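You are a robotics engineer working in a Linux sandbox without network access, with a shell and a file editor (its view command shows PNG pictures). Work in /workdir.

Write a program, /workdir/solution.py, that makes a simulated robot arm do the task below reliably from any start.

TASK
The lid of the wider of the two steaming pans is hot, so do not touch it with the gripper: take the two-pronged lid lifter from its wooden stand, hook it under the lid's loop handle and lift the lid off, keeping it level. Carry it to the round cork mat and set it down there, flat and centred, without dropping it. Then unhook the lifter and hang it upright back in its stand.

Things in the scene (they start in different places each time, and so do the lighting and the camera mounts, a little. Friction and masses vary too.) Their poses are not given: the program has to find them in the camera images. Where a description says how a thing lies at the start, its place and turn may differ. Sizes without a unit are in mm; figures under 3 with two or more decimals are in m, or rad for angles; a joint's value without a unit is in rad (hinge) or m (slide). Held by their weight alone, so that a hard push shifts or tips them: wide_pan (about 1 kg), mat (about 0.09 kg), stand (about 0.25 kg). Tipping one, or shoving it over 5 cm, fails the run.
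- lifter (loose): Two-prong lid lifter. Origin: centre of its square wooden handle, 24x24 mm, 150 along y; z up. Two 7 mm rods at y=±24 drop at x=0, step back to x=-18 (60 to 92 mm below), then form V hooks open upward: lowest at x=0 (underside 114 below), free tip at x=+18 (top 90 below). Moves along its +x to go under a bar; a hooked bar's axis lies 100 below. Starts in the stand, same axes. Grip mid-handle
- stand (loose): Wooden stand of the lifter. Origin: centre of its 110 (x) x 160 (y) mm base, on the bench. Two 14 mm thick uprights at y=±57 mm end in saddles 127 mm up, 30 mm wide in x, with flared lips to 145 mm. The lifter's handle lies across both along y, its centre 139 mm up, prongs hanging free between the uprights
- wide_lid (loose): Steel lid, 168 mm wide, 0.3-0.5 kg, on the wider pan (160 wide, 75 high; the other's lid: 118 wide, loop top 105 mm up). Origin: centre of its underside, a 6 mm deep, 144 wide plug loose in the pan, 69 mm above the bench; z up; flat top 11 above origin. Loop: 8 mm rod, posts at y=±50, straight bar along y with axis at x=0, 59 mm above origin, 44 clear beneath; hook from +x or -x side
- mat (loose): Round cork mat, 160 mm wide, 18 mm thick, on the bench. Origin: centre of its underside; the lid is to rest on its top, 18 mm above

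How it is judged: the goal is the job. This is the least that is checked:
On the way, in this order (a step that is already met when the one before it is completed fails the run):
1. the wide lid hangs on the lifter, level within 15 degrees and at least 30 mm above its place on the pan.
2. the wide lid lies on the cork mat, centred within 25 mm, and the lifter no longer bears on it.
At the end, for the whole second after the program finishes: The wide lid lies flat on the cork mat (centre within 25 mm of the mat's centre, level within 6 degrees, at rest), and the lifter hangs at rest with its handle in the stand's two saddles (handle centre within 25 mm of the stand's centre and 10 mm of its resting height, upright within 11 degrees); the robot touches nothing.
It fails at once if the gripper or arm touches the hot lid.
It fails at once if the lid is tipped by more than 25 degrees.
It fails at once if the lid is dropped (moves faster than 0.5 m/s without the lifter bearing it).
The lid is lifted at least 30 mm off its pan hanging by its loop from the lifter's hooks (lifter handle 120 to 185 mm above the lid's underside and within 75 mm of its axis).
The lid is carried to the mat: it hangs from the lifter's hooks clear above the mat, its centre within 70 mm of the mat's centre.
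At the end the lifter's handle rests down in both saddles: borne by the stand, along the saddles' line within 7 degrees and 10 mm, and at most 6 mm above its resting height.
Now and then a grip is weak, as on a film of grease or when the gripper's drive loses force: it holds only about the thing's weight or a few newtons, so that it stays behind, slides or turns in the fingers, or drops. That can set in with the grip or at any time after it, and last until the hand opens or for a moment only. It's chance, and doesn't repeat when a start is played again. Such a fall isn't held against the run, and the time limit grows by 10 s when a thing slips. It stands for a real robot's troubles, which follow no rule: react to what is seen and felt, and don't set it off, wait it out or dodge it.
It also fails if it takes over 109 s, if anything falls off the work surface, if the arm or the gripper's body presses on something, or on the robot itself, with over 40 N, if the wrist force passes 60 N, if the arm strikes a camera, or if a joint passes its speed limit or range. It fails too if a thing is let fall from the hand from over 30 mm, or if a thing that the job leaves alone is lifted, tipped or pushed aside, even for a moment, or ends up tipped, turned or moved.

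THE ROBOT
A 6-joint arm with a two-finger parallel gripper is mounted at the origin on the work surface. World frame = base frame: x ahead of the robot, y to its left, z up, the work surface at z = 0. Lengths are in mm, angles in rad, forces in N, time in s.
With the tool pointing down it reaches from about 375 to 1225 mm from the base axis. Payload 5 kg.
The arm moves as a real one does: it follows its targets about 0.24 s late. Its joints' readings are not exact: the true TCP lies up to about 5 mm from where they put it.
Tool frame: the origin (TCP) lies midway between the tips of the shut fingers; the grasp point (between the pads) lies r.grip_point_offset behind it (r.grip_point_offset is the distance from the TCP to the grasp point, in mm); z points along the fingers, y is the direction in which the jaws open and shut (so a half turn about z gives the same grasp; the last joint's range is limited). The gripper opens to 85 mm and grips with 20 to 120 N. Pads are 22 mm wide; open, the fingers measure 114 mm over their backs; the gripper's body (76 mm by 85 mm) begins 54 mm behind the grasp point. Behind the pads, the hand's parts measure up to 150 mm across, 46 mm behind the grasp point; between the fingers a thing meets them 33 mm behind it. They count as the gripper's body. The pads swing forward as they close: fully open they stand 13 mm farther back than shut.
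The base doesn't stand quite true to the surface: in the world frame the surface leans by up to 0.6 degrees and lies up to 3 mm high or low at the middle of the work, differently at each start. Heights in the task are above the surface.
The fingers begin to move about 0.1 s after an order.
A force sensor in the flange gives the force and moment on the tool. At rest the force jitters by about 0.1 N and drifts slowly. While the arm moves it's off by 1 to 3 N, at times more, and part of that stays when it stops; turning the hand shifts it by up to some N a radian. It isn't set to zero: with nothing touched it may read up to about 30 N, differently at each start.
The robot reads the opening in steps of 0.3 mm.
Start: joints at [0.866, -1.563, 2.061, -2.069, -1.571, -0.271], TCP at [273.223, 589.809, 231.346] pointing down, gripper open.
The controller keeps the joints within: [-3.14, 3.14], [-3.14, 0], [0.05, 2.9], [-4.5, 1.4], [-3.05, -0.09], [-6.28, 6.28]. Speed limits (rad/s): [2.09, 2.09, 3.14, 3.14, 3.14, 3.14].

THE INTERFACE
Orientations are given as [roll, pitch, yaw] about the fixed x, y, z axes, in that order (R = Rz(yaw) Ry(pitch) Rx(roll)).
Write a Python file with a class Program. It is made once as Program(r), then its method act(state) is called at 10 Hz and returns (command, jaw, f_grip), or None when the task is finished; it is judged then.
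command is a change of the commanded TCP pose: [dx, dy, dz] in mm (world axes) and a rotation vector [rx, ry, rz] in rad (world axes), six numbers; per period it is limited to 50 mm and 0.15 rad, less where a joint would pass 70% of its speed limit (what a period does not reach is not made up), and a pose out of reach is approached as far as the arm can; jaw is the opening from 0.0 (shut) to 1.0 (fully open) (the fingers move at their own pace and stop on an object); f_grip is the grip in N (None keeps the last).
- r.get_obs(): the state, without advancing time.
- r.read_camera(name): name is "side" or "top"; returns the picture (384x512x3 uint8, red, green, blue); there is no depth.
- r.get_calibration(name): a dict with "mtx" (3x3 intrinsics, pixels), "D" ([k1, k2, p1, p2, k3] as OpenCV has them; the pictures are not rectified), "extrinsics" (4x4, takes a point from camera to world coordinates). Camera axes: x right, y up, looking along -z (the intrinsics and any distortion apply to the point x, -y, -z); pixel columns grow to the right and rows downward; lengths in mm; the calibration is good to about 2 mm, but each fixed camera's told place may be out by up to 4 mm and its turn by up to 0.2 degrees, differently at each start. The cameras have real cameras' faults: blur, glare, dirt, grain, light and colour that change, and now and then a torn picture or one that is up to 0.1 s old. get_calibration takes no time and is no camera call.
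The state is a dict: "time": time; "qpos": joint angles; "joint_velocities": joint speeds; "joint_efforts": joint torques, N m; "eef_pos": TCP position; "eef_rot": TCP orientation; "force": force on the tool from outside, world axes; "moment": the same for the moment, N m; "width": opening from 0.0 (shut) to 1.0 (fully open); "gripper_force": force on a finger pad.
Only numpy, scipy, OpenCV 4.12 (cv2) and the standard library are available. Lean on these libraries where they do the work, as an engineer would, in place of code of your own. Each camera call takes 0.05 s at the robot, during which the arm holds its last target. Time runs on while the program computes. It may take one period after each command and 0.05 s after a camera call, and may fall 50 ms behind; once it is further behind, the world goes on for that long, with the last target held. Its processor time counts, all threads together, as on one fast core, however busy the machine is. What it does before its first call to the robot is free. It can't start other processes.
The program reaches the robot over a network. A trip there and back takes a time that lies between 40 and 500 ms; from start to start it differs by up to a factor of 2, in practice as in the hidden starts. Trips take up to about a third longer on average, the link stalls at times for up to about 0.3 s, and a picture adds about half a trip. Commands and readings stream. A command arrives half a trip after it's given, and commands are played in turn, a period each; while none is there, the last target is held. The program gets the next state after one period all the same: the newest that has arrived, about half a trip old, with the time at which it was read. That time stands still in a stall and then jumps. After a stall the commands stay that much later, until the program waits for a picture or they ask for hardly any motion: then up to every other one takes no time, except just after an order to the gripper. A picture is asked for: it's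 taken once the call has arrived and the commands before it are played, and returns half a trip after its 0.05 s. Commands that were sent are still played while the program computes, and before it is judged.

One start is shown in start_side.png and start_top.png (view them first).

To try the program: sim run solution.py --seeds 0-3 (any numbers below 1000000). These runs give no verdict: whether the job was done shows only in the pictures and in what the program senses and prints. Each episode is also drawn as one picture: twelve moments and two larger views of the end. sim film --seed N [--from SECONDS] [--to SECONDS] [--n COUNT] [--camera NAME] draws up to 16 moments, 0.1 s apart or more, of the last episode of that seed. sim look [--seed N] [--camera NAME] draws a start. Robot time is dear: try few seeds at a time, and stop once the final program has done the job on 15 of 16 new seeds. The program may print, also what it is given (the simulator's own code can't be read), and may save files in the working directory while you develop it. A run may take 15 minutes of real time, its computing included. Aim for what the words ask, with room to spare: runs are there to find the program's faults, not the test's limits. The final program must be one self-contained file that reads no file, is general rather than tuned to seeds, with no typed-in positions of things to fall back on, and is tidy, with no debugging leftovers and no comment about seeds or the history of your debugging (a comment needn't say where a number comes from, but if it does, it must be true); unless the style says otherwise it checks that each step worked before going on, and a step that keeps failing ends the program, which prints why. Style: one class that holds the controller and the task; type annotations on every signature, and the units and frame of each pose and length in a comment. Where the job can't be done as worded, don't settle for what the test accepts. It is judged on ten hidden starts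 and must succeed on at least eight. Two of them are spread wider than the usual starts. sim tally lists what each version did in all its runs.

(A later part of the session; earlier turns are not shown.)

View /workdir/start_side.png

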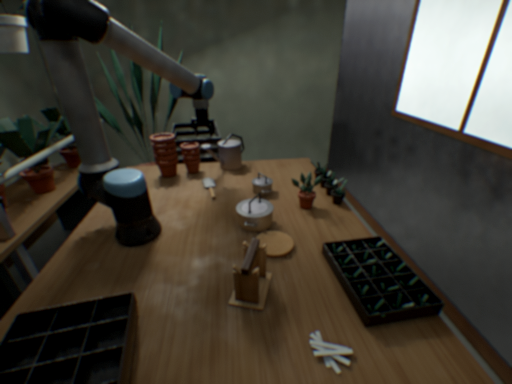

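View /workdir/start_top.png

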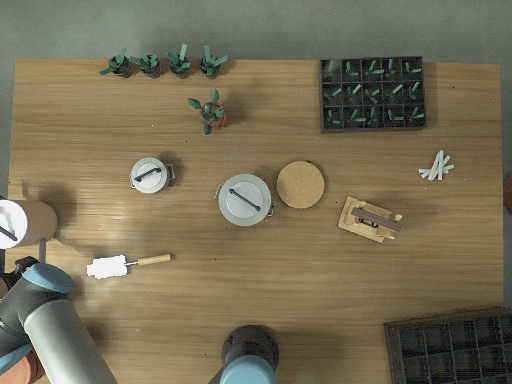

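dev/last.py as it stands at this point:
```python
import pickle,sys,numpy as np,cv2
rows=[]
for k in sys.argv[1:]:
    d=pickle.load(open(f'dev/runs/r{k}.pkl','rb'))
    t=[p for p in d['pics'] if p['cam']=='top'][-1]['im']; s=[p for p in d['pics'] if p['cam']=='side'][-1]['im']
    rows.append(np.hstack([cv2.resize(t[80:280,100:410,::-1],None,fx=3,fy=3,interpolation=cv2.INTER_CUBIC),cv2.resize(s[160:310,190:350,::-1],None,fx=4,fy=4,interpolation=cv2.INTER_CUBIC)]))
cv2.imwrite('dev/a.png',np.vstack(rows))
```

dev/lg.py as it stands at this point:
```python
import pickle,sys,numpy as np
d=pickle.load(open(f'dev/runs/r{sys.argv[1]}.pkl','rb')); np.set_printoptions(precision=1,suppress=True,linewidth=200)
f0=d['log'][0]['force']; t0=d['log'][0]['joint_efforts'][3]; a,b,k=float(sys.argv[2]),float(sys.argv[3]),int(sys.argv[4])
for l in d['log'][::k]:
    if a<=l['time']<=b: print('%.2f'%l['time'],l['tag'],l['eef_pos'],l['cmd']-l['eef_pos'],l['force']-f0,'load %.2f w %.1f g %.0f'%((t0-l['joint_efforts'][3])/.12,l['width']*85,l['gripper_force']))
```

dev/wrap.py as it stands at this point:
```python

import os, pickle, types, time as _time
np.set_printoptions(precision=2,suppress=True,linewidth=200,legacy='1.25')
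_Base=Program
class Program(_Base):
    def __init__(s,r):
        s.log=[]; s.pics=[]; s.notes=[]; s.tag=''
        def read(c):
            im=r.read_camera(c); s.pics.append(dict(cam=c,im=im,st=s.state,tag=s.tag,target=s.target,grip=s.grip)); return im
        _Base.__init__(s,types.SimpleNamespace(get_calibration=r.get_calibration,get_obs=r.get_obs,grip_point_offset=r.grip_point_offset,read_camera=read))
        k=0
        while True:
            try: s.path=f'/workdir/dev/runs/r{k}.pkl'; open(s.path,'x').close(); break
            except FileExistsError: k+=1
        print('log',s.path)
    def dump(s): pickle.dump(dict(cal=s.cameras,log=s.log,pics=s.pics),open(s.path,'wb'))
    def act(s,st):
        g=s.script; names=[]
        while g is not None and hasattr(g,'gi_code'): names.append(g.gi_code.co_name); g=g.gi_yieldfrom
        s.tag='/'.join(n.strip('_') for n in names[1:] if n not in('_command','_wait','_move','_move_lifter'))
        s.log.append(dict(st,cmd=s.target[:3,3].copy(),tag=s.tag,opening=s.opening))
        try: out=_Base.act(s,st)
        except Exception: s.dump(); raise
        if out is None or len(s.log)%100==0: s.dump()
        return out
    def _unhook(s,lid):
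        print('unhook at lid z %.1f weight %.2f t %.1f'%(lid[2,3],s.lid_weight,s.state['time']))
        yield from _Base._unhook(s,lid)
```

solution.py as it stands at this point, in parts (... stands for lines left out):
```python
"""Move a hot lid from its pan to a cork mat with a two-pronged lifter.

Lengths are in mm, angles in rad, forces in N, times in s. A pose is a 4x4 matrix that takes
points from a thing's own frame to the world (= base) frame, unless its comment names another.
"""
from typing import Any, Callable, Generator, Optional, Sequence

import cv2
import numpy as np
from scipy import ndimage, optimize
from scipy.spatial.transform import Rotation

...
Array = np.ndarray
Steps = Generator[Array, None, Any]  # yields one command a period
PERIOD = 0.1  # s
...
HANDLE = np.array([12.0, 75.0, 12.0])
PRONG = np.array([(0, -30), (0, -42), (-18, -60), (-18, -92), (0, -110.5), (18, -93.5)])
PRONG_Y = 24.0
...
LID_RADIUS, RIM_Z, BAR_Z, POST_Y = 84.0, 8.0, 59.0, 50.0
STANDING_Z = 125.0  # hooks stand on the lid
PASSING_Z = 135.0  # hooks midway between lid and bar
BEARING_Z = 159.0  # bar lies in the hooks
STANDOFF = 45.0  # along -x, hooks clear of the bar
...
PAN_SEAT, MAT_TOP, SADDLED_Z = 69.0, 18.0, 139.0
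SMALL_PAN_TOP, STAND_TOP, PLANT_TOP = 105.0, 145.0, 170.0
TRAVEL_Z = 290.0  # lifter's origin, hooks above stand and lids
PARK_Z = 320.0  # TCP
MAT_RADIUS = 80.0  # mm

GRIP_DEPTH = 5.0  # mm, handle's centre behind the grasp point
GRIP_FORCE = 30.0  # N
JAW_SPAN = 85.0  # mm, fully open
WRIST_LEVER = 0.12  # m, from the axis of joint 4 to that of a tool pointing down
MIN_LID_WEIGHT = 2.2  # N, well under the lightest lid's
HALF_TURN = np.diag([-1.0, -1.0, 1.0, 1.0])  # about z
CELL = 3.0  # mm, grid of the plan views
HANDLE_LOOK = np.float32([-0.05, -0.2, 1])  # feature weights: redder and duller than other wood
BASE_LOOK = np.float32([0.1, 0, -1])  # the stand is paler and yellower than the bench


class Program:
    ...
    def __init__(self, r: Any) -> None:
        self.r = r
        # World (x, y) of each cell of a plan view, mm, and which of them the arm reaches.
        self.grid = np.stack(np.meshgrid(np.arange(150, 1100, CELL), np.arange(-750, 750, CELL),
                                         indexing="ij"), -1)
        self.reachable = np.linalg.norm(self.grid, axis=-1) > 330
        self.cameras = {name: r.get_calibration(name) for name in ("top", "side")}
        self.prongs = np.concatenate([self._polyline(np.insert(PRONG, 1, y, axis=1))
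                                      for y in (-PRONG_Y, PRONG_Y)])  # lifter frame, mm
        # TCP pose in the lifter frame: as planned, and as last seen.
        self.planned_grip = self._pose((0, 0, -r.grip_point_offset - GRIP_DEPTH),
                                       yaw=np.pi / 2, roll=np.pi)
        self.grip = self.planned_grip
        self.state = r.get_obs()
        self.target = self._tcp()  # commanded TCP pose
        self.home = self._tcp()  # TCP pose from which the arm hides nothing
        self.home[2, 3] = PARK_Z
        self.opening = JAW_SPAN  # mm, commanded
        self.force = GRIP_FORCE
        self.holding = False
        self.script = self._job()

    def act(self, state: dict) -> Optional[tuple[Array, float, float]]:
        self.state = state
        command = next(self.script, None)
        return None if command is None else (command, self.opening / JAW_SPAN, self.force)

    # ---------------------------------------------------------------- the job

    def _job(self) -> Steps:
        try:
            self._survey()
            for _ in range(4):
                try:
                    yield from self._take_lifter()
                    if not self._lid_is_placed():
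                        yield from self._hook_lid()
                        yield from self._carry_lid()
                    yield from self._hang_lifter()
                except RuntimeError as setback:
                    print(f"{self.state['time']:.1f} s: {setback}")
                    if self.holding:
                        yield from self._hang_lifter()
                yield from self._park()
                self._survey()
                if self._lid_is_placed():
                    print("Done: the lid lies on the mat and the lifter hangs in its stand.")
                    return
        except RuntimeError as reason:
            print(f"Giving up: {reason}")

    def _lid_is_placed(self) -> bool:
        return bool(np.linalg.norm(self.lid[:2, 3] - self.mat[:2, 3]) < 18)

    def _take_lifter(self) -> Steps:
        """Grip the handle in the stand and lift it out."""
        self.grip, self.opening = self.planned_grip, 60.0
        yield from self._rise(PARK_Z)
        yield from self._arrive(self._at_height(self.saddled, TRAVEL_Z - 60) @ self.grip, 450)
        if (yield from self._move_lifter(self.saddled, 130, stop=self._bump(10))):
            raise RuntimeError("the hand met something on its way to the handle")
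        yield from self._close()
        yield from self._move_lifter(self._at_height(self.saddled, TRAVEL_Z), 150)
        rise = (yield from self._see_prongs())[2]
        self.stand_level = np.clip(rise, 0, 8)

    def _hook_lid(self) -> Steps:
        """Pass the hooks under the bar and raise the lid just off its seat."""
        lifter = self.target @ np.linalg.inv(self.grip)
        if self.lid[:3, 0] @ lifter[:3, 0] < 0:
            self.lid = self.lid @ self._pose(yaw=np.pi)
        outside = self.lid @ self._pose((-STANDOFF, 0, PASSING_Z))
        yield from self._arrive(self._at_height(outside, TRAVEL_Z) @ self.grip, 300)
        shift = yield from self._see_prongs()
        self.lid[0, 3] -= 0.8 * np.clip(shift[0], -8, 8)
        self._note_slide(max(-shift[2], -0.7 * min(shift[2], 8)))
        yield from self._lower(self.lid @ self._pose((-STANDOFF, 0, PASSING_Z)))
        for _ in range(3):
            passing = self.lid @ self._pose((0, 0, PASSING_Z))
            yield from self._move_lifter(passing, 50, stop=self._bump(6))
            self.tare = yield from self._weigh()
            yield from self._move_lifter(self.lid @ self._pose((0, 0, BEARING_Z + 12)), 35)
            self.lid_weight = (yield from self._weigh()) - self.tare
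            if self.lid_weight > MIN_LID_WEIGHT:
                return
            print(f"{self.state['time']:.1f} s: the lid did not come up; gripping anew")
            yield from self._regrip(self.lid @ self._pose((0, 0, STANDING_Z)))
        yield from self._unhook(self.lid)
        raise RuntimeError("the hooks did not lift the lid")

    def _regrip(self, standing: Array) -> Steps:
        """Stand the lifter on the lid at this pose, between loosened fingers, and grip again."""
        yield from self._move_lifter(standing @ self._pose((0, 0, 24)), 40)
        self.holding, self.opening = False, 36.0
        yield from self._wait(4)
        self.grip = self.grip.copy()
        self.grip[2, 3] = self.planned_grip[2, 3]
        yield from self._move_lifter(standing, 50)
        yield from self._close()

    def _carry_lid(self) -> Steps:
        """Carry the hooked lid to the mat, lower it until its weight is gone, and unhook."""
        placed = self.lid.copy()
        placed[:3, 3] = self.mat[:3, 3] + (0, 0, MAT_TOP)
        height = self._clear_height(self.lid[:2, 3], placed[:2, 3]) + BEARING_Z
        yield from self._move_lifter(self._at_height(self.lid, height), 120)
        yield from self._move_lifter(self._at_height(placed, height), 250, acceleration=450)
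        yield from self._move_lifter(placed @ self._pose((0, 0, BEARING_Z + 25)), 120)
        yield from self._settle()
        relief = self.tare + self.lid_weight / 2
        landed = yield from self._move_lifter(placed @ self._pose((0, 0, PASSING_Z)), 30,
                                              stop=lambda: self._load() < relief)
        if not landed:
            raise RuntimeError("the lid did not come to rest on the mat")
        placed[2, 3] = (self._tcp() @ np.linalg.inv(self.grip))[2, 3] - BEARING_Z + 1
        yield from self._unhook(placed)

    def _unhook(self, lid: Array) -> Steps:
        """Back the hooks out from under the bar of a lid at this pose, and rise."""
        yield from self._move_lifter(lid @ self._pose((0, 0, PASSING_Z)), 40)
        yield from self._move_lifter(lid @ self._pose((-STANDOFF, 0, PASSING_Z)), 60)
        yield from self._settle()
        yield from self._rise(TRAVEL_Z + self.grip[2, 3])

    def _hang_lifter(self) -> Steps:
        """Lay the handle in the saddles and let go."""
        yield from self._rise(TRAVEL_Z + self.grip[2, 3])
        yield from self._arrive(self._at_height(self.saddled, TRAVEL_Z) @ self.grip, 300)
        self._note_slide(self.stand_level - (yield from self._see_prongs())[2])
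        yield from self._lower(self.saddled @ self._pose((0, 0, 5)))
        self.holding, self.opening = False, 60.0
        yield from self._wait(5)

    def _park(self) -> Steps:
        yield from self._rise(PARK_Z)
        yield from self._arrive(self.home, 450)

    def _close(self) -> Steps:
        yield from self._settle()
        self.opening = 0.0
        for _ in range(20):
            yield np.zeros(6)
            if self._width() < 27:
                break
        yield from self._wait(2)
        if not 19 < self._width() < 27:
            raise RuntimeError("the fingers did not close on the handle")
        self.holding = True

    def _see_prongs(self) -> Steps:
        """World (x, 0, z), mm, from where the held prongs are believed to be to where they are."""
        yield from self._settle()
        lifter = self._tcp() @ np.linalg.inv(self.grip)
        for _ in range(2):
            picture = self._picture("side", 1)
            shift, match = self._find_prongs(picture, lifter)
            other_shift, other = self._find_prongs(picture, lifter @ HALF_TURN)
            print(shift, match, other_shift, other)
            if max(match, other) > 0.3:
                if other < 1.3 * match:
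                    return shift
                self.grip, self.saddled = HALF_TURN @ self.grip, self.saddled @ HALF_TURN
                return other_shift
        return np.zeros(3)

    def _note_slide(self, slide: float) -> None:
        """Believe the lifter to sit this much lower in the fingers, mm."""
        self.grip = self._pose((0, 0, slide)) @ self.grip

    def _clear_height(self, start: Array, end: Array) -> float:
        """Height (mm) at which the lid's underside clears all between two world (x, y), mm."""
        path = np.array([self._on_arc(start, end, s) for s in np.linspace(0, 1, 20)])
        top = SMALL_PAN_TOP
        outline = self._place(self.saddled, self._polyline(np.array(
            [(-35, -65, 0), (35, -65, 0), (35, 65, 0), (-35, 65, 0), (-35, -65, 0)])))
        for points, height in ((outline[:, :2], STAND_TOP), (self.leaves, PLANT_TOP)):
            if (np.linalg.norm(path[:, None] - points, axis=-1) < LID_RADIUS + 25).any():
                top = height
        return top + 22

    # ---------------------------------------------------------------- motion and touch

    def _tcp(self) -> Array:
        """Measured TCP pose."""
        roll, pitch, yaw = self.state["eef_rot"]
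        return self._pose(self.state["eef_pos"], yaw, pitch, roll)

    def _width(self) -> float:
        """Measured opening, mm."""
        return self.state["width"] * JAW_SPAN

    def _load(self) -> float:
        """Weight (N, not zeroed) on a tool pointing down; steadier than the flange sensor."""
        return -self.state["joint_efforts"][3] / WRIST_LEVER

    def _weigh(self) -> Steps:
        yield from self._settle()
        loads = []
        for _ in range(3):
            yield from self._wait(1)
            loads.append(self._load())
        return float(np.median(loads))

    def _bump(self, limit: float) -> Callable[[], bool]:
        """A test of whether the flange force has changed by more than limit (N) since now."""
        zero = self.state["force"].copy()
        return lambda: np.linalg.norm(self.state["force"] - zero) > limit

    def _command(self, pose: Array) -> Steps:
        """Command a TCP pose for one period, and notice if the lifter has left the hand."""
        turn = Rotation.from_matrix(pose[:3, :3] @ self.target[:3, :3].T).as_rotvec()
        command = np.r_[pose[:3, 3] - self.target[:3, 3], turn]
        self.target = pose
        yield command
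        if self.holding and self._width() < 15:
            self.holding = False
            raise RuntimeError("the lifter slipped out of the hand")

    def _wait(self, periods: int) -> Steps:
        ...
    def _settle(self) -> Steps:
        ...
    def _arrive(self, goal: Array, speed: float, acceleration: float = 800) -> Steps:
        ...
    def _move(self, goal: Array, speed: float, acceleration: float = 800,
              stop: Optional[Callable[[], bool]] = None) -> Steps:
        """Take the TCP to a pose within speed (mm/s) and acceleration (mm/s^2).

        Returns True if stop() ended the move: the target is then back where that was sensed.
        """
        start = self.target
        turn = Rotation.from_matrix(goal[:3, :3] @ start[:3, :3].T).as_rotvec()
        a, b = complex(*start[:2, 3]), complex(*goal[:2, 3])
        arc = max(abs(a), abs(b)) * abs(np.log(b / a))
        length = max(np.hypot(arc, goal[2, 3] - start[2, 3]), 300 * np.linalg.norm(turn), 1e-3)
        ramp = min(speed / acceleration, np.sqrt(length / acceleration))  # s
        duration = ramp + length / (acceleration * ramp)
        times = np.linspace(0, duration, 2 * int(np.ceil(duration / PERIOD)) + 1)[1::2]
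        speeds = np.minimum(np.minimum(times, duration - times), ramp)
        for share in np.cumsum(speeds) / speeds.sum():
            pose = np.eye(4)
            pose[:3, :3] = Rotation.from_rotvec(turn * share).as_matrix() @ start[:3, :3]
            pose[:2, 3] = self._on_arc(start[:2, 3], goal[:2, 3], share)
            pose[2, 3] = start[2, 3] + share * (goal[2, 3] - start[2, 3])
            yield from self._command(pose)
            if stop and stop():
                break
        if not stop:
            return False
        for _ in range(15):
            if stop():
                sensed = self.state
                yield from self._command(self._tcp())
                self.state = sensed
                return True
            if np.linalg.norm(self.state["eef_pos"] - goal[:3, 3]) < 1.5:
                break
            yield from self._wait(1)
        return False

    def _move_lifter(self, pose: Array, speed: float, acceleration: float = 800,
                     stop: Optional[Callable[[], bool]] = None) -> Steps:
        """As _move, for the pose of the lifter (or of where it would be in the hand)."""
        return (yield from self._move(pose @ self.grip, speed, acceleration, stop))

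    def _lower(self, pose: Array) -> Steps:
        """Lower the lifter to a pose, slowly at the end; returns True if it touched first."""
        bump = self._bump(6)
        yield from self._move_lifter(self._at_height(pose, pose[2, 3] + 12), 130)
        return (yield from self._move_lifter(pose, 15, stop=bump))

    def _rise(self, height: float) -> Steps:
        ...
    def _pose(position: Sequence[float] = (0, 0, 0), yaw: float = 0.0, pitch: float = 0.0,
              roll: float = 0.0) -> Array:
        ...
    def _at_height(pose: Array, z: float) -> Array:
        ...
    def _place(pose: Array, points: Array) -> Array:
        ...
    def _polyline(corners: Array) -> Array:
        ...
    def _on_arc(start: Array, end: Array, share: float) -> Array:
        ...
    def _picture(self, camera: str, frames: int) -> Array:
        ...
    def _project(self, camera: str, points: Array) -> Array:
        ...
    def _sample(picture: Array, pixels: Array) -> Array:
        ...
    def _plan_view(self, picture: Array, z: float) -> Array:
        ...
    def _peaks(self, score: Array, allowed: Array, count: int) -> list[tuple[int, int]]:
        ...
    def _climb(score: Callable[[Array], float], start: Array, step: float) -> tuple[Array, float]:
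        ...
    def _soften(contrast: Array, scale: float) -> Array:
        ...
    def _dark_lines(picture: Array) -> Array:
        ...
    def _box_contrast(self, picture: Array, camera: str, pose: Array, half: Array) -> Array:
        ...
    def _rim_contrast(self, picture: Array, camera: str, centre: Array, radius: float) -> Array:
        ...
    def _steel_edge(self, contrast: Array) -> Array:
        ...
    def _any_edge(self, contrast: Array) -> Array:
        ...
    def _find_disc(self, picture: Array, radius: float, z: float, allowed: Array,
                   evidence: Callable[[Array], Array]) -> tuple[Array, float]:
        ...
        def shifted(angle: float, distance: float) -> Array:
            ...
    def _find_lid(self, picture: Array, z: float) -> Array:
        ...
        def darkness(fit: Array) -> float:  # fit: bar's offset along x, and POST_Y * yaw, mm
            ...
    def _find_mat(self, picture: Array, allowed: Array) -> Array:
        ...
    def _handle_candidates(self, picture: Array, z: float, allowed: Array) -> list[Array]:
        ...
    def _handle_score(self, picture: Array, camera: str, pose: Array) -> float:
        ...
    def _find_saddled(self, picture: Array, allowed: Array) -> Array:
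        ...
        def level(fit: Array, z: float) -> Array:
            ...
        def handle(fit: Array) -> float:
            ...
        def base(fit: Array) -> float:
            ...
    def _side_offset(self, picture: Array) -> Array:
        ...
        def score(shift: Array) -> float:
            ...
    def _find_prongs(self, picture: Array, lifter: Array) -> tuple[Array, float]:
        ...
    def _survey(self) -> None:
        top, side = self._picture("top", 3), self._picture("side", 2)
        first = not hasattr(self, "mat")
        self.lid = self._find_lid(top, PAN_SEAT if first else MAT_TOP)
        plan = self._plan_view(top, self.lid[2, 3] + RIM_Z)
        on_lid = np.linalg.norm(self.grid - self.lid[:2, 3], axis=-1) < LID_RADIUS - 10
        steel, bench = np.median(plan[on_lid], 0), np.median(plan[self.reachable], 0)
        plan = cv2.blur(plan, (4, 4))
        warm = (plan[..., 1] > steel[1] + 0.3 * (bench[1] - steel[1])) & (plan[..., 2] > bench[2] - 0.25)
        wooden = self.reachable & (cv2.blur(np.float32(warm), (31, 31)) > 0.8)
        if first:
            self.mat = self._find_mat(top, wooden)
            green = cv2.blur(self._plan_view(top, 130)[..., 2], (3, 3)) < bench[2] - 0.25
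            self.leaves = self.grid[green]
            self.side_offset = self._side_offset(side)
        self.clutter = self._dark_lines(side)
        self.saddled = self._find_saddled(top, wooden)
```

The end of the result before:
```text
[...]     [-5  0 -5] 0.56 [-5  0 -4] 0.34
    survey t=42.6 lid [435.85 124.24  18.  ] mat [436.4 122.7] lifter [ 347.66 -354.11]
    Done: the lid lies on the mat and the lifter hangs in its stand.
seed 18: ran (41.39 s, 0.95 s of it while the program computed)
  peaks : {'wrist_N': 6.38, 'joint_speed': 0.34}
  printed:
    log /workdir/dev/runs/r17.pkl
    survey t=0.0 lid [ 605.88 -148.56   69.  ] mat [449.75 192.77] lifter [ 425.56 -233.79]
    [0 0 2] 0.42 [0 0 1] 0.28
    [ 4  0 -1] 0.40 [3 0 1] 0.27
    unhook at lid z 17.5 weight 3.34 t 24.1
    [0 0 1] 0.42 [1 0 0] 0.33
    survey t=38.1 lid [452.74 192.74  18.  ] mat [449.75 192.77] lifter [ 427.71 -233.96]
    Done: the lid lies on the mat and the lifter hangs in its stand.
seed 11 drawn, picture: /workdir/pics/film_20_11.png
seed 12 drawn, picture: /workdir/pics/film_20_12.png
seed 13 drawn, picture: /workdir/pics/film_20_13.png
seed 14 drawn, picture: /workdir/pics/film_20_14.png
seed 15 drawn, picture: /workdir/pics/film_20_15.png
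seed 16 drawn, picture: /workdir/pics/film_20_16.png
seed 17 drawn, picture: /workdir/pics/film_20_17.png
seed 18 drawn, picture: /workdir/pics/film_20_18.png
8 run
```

```bash
cd /workdir; python3 - <<'E'
s=open('solution.py').read()
a=s.index("    def _job("); b=s.index("    def _clear_height")
s=s[:a]+'''    def _job(self) -> Steps:
        """Look, do what is left to do, and look again; a setback starts the next round."""
        try:
            self._survey()
            for _ in range(4):
                try:
                    yield from self._take_lifter()
                    if not self._lid_is_placed():
                        yield from self._hook_lid()
                        yield from self._carry_lid()
                    yield from self._hang_lifter()
                except RuntimeError as setback:
                    print(f"Setback at {self.state['time']:.1f} s: {setback}.")
                    if self.hooked:
                        raise
                    if self.holding:
                        with suppress(RuntimeError):
                            yield from self._hang_lifter()
                yield from self._park()
                self._survey()
                if self.seated and self._lid_is_placed():
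                    print("Done: the lid lies on the mat and the lifter hangs in its stand.")
                    return
            print("Giving up: four rounds did not get the job done.")
        except RuntimeError as reason:
            print(f"Giving up: {reason}.")

    def _lid_is_placed(self) -> bool:
        return bool(np.linalg.norm(self.lid[:2, 3] - self.mat[:2, 3]) < 18)

    def _take_lifter(self) -> Steps:
        """Grip the handle in the stand, lift it out and see that it came along."""
        self.grip, self.opening = self.planned_grip, 60.0
        yield from self._rise(PARK_Z)
        yield from self._arrive(self._at_height(self.lifter, TRAVEL_Z - 60) @ self.grip, 450)
        if (yield from self._move_lifter(self.lifter, 130, stop=self._pushed(UP, 10))):
            raise RuntimeError("the hand met something on its way to the handle")
        yield from self._close()
        yield from self._move_lifter(self._at_height(self.lifter, TRAVEL_Z), 150)
        rise = (yield from self._see_prongs(either_way=True))[2]
        self.stand_level = np.clip(rise, 0, 8)
        if rise < -SLIDE_LIMIT:
            raise RuntimeError("the lifter slid in the fingers")

    def _hook_lid(self) -> Steps:
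        """Pass the hooks under the bar and raise the lid just off its seat."""
        if self.lid[:3, 0] @ self._held()[:3, 0] < 0:
            self.lid = self.lid @ HALF_TURN
        above = self._at_height(self._at_lid(-STANDOFF, 0), TRAVEL_Z)
        yield from self._arrive(above @ self.grip, 300)
        shift = yield from self._see_prongs()
        self.lid[0, 3] -= 0.8 * np.clip(shift[0], -8, 8)
        self._note_slide(max(-shift[2], -0.7 * min(shift[2], 8)))  # wary of going too low
        if (yield from self._lower(self._at_lid(-STANDOFF, PASSING_Z))):
            self._note_slide(self._held()[2, 3] - self._at_lid(0, STANDING_Z)[2, 3])
            yield from self._move_lifter(self._at_lid(-STANDOFF, PASSING_Z), 40)
        yield from self._settle()
        yield from self._move_lifter(self._at_lid(0, PASSING_Z), 50,
                                     stop=self._pushed(-self.lid[:3, 0], 4))
        if np.linalg.norm(self._held()[:2, 3] - self.lid[:2, 3]) > 8:
            yield from self._move_lifter(self._at_lid(-STANDOFF, PASSING_Z), 50)
            raise RuntimeError("the hooks did not pass under the bar")
        slid = self.grip[2, 3] - self.planned_grip[2, 3] > SLIDE_LIMIT
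        for _ in range(3):
            if slid:
                yield from self._regrip()
            self.tare = yield from self._weigh()
            self.hooked = True
            yield from self._move_lifter(self._at_lid(0, BEARING_Z + 12), 35)
            self.lid_weight = (yield from self._weigh()) - self.tare
            if self.lid_weight > MIN_LID_WEIGHT:
                return
            slide = -(yield from self._see_prongs())[2]
            self._note_slide(max(slide, 0))
            slid = slide > 4
            if not slid:
                break
        yield from self._unhook()
        raise RuntimeError("the hooks did not lift the lid")

    def _regrip(self) -> Steps:
        """Stand the lifter on the lid, between loosened fingers, and grip it afresh."""
        print(f"The lifter has slid at {self.state['time']:.1f} s: gripping it afresh.")
        yield from self._lower(self._at_lid(0, STANDING_Z + 5))
        self.holding, self.opening = False, 38.0
        yield from self._wait(3)
        self._note_slide(self.planned_grip[2, 3] - self.grip[2, 3])
        yield from self._move_lifter(self._at_lid(0, STANDING_Z), 60)
        yield from self._close()
        yield from self._move_lifter(self._at_lid(0, PASSING_Z), 40)

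    def _carry_lid(self) -> Steps:
        """Carry the hooked lid to the mat, lower it until its weight is gone, and unhook."""
        height = self._clear_height(self.lid[:2, 3], self.mat[:2, 3]) + BEARING_Z
        yield from self._move_lifter(self._at_height(self.lid, height), 120)
        self.lid[:3, 3] = self.mat[:3, 3] + (0, 0, MAT_TOP)
        yield from self._arrive(self._at_height(self.lid, height) @ self.grip, 250, 450)
        yield from self._arrive(self._at_lid(0, BEARING_Z + 25) @ self.grip, 120)
        heights = [np.inf]  # world z of the lid, mm, as long as it hangs

        def relieved() -> bool:
            heights.append(self._held()[2, 3] - BEARING_Z)
            return self._load() < self.tare + self.lid_weight / 2

        if not (yield from self._move_lifter(self._at_lid(0, PASSING_Z), 30, stop=relieved)):
            raise RuntimeError("the lid did not come to rest on the mat")
        self.lid[2, 3] = np.clip(MAT_TOP, heights[-1], heights[-2])
        yield from self._unhook()

    def _unhook(self) -> Steps:
        """Back the hooks out from under the bar, and feel that they rise without the lid."""
        for standoff in (STANDOFF, STANDOFF + 15):
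            here = self._at_height(self._held(), self._at_lid(0, PASSING_Z)[2, 3])
            yield from self._arrive(here @ self.grip, 50)
            yield from self._arrive(self._at_lid(-standoff, PASSING_Z) @ self.grip, 60)
            yield from self._move_lifter(self._at_lid(-standoff, BEARING_Z + 6), 60)
            if (yield from self._weigh()) < self.tare + MIN_LID_WEIGHT:
                self.hooked = False
                return
        raise RuntimeError("the hooks do not come free of the lid")

    def _hang_lifter(self) -> Steps:
        """Bring the handle down into the saddles and let go just short of their bottom."""
        yield from self._rise(TRAVEL_Z + self.grip[2, 3])
        yield from self._arrive(self._at_height(self.saddled, TRAVEL_Z) @ self.grip, 300)
        self._note_slide(self.stand_level - (yield from self._see_prongs())[2])
        yield from self._lower(self._at_height(self.saddled, SADDLED_Z + 4))
        self.holding, self.opening = False, 60.0
        yield from self._wait(5)

    def _park(self) -> Steps:
        """Take the empty hand out of the cameras' way."""
        self.holding, self.opening = False, 60.0
        yield from self._wait(1)
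        yield from self._rise(PARK_Z)
        yield from self._arrive(self.home, 450)

    def _close(self) -> Steps:
        """Shut the fingers on the handle."""
        yield from self._settle()
        self.opening = 0.0
        for _ in range(25):
            yield from self._wait(1)
            if self._width() < 27:
                break
        yield from self._wait(2)
        if not 19 < self._width() < 27:
            raise RuntimeError("the fingers did not close on the handle")
        self.holding = True

    def _see_prongs(self, either_way: bool = False) -> Steps:
        """World (x, 0, z), mm, from where the held prongs are believed to be to where they are.

        With either_way it also finds out if the hooks open the other way than believed.
        """
        yield from self._settle()
        shift, match = np.zeros(3), MIN_PRONG_MATCH
        for _ in range(2):
            picture = self._picture("side", 1)
            seen = self._find_prongs(picture, self._held())
            if either_way:
                turned = self._find_prongs(picture, self._held() @ HALF_TURN)
                if turned[1] > max(1.25 * seen[1], match):
                    self.grip, self.saddled = HALF_TURN @ self.grip, self.saddled @ HALF_TURN
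                    seen = turned
            print("prongs", seen)
            if seen[1] > match:
                shift, match = seen
                if abs(shift[2]) < 6:  # a surprise gets a second look
                    break
        return shift

    def _note_slide(self, slide: float) -> None:
        """Believe the lifter to sit this much lower in the fingers, mm."""
        self.grip = self._pose((0, 0, slide)) @ self.grip

    def _held(self) -> Array:
        """Pose of the lifter in the hand."""
        return self._tcp() @ np.linalg.inv(self.grip)

    def _at_lid(self, x: float, z: float) -> Array:
        """Pose of a lifter squared up to the lid, at (x, 0, z) of the lid's frame, mm."""
        return self.lid @ self._pose((x, 0, z))

'''+s[b:]
a=s.index("    def _bump("); b=s.index("    def _command")
s=s[:a]+'''    def _pushed(self, direction: Array, limit: float) -> Callable[[], bool]:
        """A test of whether the force along a world direction has grown by limit (N) from now."""
        zero = self.state["force"].copy()
        return lambda: (self.state["force"] - zero) @ direction > limit

'''+s[b:]
s=s.replace("            self.holding = False\n            raise RuntimeError(\"the lifter slipped","            self.holding = self.hooked = False\n            raise RuntimeError(\"the lifter slipped")
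a=s.index("        for share in np.cumsum"); b=s.index("    def _move_lifter")
s=s[:a]+'''        shares = np.cumsum(speeds) / speeds.sum()
        for share in (*shares, *[1.0] * (20 if stop else 0)):
            pose = np.eye(4)
            pose[:3, :3] = Rotation.from_rotvec(turn * share).as_matrix() @ start[:3, :3]
            pose[:2, 3] = self._on_arc(start[:2, 3], goal[:2, 3], share)
            pose[2, 3] = start[2, 3] + share * (goal[2, 3] - start[2, 3])
            yield from self._command(pose)
            if stop and stop():
                yield from self._arrive(self._tcp(), 300, 3000)
                return True
            if stop and share == 1 and np.linalg.norm(self.state["eef_pos"] - goal[:3, 3]) < 1.5:
                break
        return False

'''+s[b:]
s=s.replace("""        bump = self._bump(6)
        yield from self._move_lifter(self._at_height(pose, pose[2, 3] + 12), 130)
        return (yield from self._move_lifter(pose, 15, stop=bump))""","""        touched = self._pushed(UP, 7)
        if self._held()[2, 3] > pose[2, 3] + 12:
            yield from self._move_lifter(self._at_height(pose, pose[2, 3] + 12), 130)
        return (yield from self._move_lifter(pose, 15, stop=touched))""")
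s=s.replace("        self.holding = False\n        self.script","        self.holding = False  # the lifter is in the hand\n        self.hooked = False  # the lid may be hanging on it\n        self.script")
s=s.replace("from typing","from contextlib import suppress\nfrom typing")
s=s.replace("HALF_TURN = ","SLIDE_LIMIT = 8.0  # mm, of the handle in the fingers, beyond which it is gripped afresh\nMIN_PRONG_MATCH = 0.25\nUP = np.array([0.0, 0.0, 1.0])\nHALF_TURN = ")
s=s.replace("""        self.saddled = self._find_saddled(top, wooden)""","""        self.lifter = self.saddled = self._find_saddled(top, wooden)
        self.seated = True""")
open('solution.py','w').write(s)
s=open('dev/wrap.py').read()
s=s.replace("def _unhook(s,lid):","def _unhook(s):\n        lid=s.lid").replace("_Base._unhook(s,lid)","_Base._unhook(s)")
open('dev/wrap.py','w').write(s)
E
cat > dev/drop.py <<'E'

_W=Program
class Program(_W):
    n=0; dropped=False
    def act(s,st):
        out=_W.act(s,st)
        tag,n=WHEN[int(os.path.basename(s.path)[1:-4])%len(WHEN)]
        if not s.dropped and s.tag.startswith(tag):
            s.n+=1
            if s.n>=n: s.dropped=True; s.until=s.n+4; print('DROP',tag,n,st['time'],st['eef_pos'])
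        elif s.dropped: s.n+=1
        if s.dropped and out is not None and s.n<s.until: out=(out[0],25/85,out[2])
        return out
E
(cat solution.py dev/wrap.py; echo "WHEN=[('hook_lid',4),('hook_lid',10),('hook_lid/see_prongs',1),('hook_lid',14)]"; cat dev/drop.py dev/dropstop.py | sed "s/if not s.dropped and s.tag.startswith(tag)/if not s.dropped and s.tag.startswith(tag if 'see' not in tag else 'hook_lid\/lower')/") > dev/dbg.py; sim run dev/dbg.py --seeds 20-23 | sed -E 's/(\.[0-9]{2})[0-9]+/\1/g; s/array//g' | grep -vE "^ +(lid|mat|side|handle)"; python3 dev/last.py 18 19 20 21
```

View /workdir/dev/a.png

```text
seed 20: ran (19.97 s, 0.53 s of it while the program computed)
  peaks (forces smoothed over 0.04 s; joint_speed as a share of its limit): {'wrist_N': 3.83, 'joint_speed': 0.34}
  printed:
    log /workdir/dev/runs/r19.pkl
    prongs (([1, 0, 8]), 0.51)
    prongs (([1, 0, 8]), 0.51)
    DROP hook_lid 14 12.92 [ 580.24 -184.58  266.13]
    Setback at 13.7 s: the lifter slipped out of the hand.
    Giving up: end.
seed 21: ran (33.32 s, 0.94 s of it while the program computed)
  peaks (forces smoothed over 0.04 s; joint_speed as a share of its limit): {'wrist_N': 5.74, 'joint_speed': 0.33}
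  printed:
    log /workdir/dev/runs/r18.pkl
    Setback at 8.9 s: the lifter slipped out of the hand.
    prongs (([3, 0, 5]), 0.55)
    prongs (([-2,  0,  9]), 0.34)
    prongs (([-2,  0,  9]), 0.34)
    DROP hook_lid/see_prongs 1 26.65 [514.   400.28 266.05]
    Setback at 27.5 s: the lifter slipped out of the hand.
    Giving up: end.
seed 22: ran (21.19 s, 0.52 s of it while the program computed)
  peaks (forces smoothed over 0.04 s; joint_speed as a share of its limit): {'wrist_N': 3.25, 'joint_speed': 0.33}
  printed:
    log /workdir/dev/runs/r20.pkl
    prongs (([3, 0, 7]), 0.56)
    prongs (([3, 0, 7]), 0.56)
    DROP hook_lid 4 13.05 [ 498.25 -251.04  266.08]
    Setback at 14.0 s: the lifter slipped out of the hand.
    Giving up: end.
seed 23: ran (18.71 s, 0.57 s of it while the program computed)
  peaks (forces smoothed over 0.04 s; joint_speed as a share of its limit): {'wrist_N': 3.54, 'joint_speed': 0.38}
  printed:
    log /workdir/dev/runs/r21.pkl
    prongs (([5, 0, 6]), 0.49)
    prongs (([5, 0, 6]), 0.50)
    DROP hook_lid 10 11.69 [ 601.61 -172.71  266.1 ]
    Setback at 12.5 s: the lifter slipped out of the hand.
    Giving up: end.
seed 20 drawn, picture: /workdir/pics/film_24_20.png
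seed 21 drawn, picture: /workdir/pics/film_24_21.png
seed 22 drawn, picture: /workdir/pics/film_24_22.png
seed 23 drawn, picture: /workdir/pics/film_24_23.png
4 run
```

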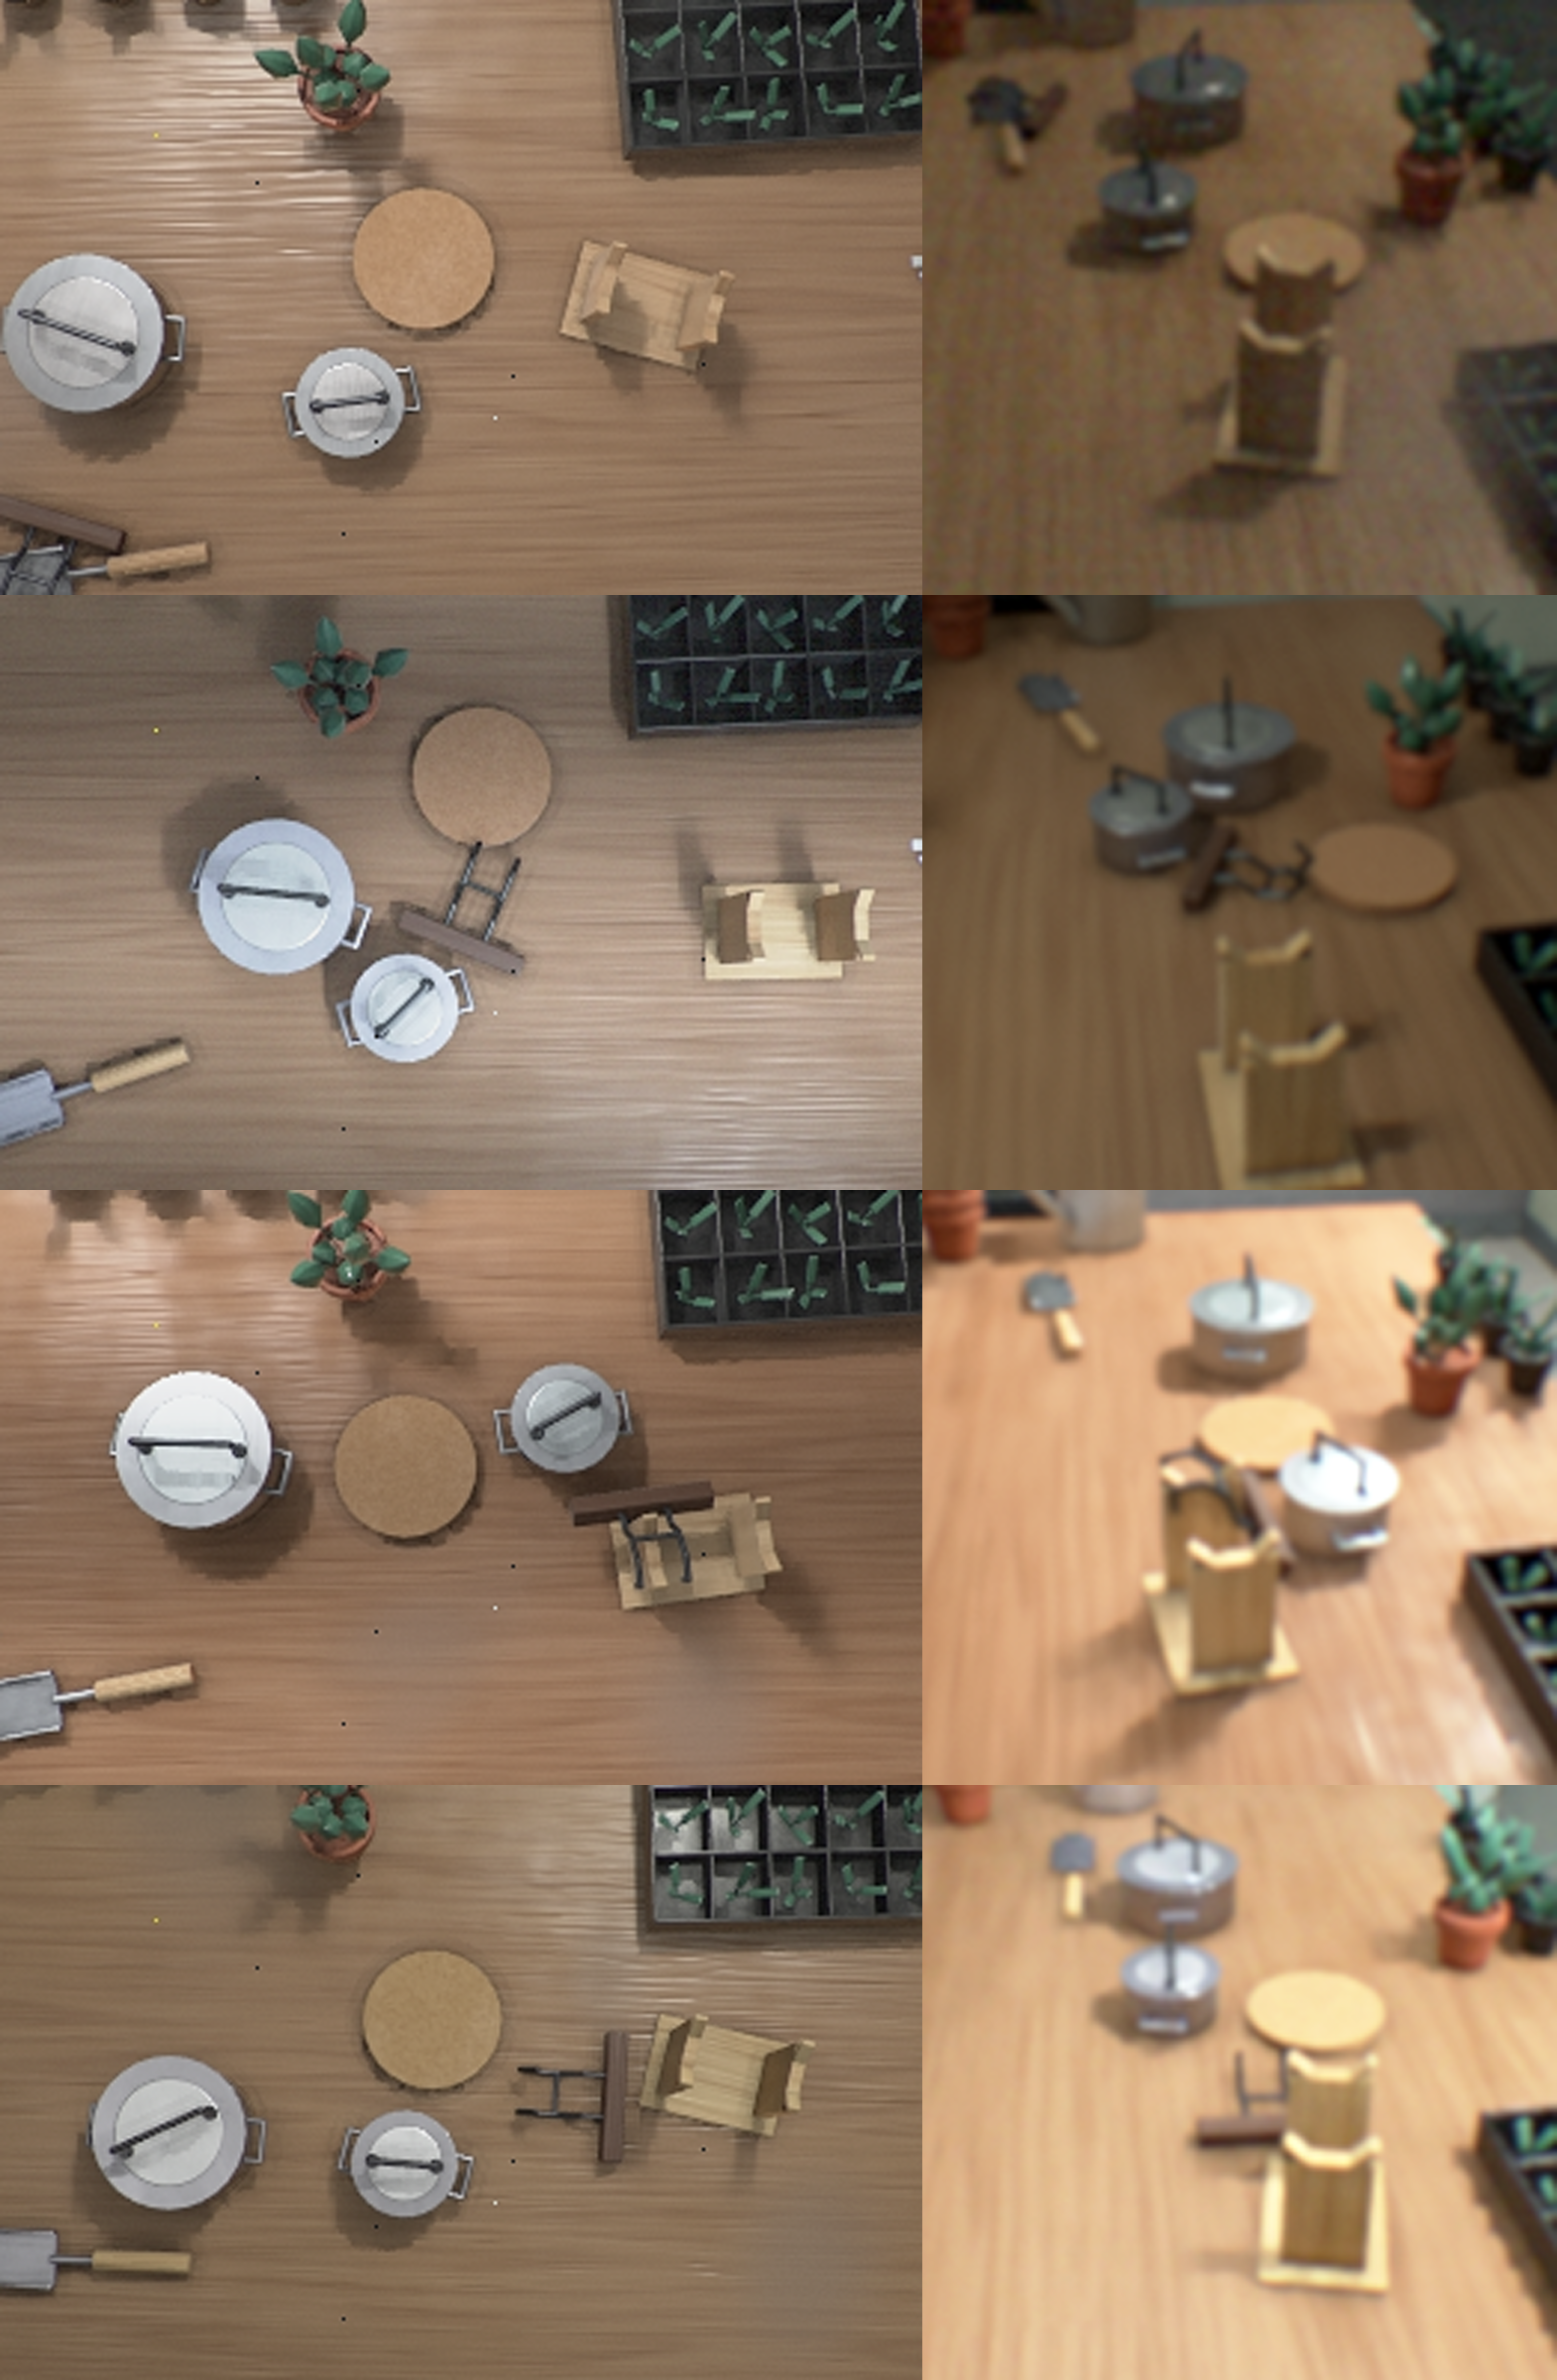

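```bash
cd /workdir; python3 dev/lg.py 18 7 10 1; python3 - <<'E'
import pickle,numpy as np
for k in range(4,22):
    try: d=pickle.load(open(f'/workdir/dev/runs/r{k}.pkl','rb'))
    except: continue
    L=[l for l in d['log'] if l['opening']==0 and 'close' not in l['tag']]
    g=np.array([l['gripper_force'] for l in L]); t=np.array([l['time'] for l in d['log']])
    print(k,np.percentile(g,[0,5,50,100]).round(0),'maxgap',np.diff(t)[3:].max().round(2))
E
```

```text
7.03 take_lifter [ 575.9 -231.   130.4] [ -0.1   0.1 -15.1] [ 1.   0.5 -0.5] load -2.65 w 60.0 g 0
7.12 take_lifter [ 575.8 -230.9  122.9] [-0.   0.  -7.6] [ 1.   0.9 -0.1] load -2.73 w 60.0 g 0
7.22 take_lifter [ 575.8 -230.9  118.9] [ 0.  -0.  -3.6] [0.6 1.1 0. ] load -1.74 w 60.0 g 0
7.33 take_lifter [ 575.8 -230.9  116.9] [ 0.  -0.  -1.6] [ 1.   0.3 -0.6] load -1.03 w 60.0 g 0
7.39 take_lifter [ 575.8 -230.9  116.3] [ 0. -0. -1.] [ 1.4 -0.3  0. ] load -0.66 w 60.0 g 0
7.53 take_lifter/close [ 575.8 -230.9  115.6] [ 0.  -0.  -0.3] [ 0.9 -0.1  0.3] load -0.39 w 60.0 g 0
7.63 take_lifter/close [ 575.8 -230.9  115.4] [-0.  -0.  -0.1] [ 1.  -0.2  0.7] load -0.30 w 60.0 g 0
7.72 take_lifter/close [ 575.8 -230.9  115.4] [-0.   0.  -0.1] [ 1.1 -0.3  0.8] load -0.20 w 54.2 g 0
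7.83 take_lifter/close [ 575.8 -230.9  115.3] [-0.  0. -0.] [ 0.9 -0.3  0.8] load -0.21 w 39.4 g 0
7.92 take_lifter/close [ 575.8 -230.9  115.3] [ 0. -0. -0.] [-2.4  0.7  2. ] load 1.96 w 24.5 g 1
8.03 take_lifter/close [ 575.9 -231.   115.4] [-0.1  0.1 -0.1] [0.9 0.4 1.5] load -1.61 w 23.5 g 30
8.12 take_lifter/close [ 575.9 -231.   115.4] [-0.1  0.1 -0.1] [0.9 0.5 1.4] load -1.63 w 23.5 g 30
8.22 take_lifter [ 575.9 -230.9  115.4] [-0.1  0.   3.9] [ 1.4  0.3 -0.2] load -1.15 w 23.7 g 19
8.32 take_lifter [ 575.9 -230.9  115.4] [-0.1  0.  15.8] [ 1.2 -0.1  0.2] load -1.95 w 23.7 g 14
8.43 take_lifter [ 575.7 -230.8  115.7] [ 0.1 -0.1 30.4] [ 1.1  0.4 -1.6] load -1.11 w 23.7 g 14
8.53 take_lifter [ 575.6 -230.8  118.8] [ 0.1 -0.1 42.2] [ 0.7  0.7 -0.8] load -3.26 w 23.7 g 12
8.62 take_lifter [ 575.7 -230.8  125.3] [ 0.1 -0.1 50.6] [ 0.8  0.2 -1.8] load -1.98 w 23.7 g 10
8.73 take_lifter [ 575.8 -230.9  136.9] [ 0.   0.  53.9] [-1.   1.  -2.7] load 0.13 w 23.5 g 13
8.82 take_lifter [ 575.9 -231.   148.8] [-0.1  0.1 56.9] [ 0.8  0.4 -1.5] load -0.98 w 22.7 g 13
8.93 take_lifter [ 576.1 -231.1  162.8] [-0.3  0.2 57.8] [ 0.8  0.5 -0. ] load -0.59 w 6.8 g 0
9.03 park [ 576.1 -231.2  177.3] [-0.4  0.3 43.3] [ 1.4  0.  -0.4] load -0.27 w 0.0 g 0
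9.12 park/rise [ 576.2 -231.2  192. ] [-0.4  0.3 32. ] [1.1 1.  0.3] load 0.42 w 0.0 g 0
9.22 park/rise [ 576.3 -231.3  205.3] [-0.5  0.4 29.2] [0.8 1.6 0.7] load 3.63 w 3.7 g 0
9.33 park/rise [ 576.1 -231.2  214.2] [-0.3  0.3 37.6] [0.6 0.4 0.6] load 0.83 w 19.6 g 0
9.43 park/rise [ 575.9 -231.   220. ] [-0.2  0.1 50.4] [ 0.2  0.6 -1. ] load -1.23 w 33.1 g 0
9.53 park/rise [ 575.8 -230.9  228.3] [-0.   0.  60.5] [ 0.9  1.2 -0.5] load -2.81 w 48.0 g 0
9.63 park/rise [ 575.9 -231.   241.8] [-0.1  0.1 64.4] [ 1.1  0.4 -1. ] load -2.17 w 60.0 g 0
9.72 park/rise [ 576.1 -231.1  255.9] [-0.3  0.2 60.6] [ 0.2  1.6 -0.8] load -1.25 w 60.0 g 0
9.82 park/rise [ 576.2 -231.2  272.8] [-0.4  0.3 47.2] [ 2.1  0.5 -0.6] load -0.10 w 60.0 g 0
9.93 park/arrive [ 576.3 -231.3  289.4] [ 1.   3.8 30.6] [ 1.7  0.5 -0.4] load 1.72 w 60.0 g 0
4 [30. 30. 30. 31.] maxgap 0.6
5 [18. 35. 36. 39.] maxgap 0.46
6 [31. 31. 31. 32.] maxgap 0.37
7 [29. 29. 29. 30.] maxgap 0.49
8 [ 0.  0. 30. 30.] maxgap 0.5
9 [ 0.  0. 30. 30.] maxgap 0.61
10 [30. 30. 30. 30.] maxgap 0.5
11 [30. 30. 31. 31.] maxgap 0.5
12 [29. 29. 30. 30.] maxgap 0.57
13 [30. 30. 30. 31.] maxgap 0.57
14 [30. 30. 30. 31.] maxgap 0.54
15 [29. 29. 30. 31.] maxgap 0.41
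16 [30. 30. 30. 30.] maxgap 0.55
17 [29. 29. 30. 30.] maxgap 0.4
18 [ 0.  0. 31. 31.] maxgap 1.89
19 [ 0.  0. 30. 30.] maxgap 0.72
20 [ 0.  0. 30. 31.] maxgap 0.97
21 [ 0.  0. 30. 30.] maxgap 0.68
```

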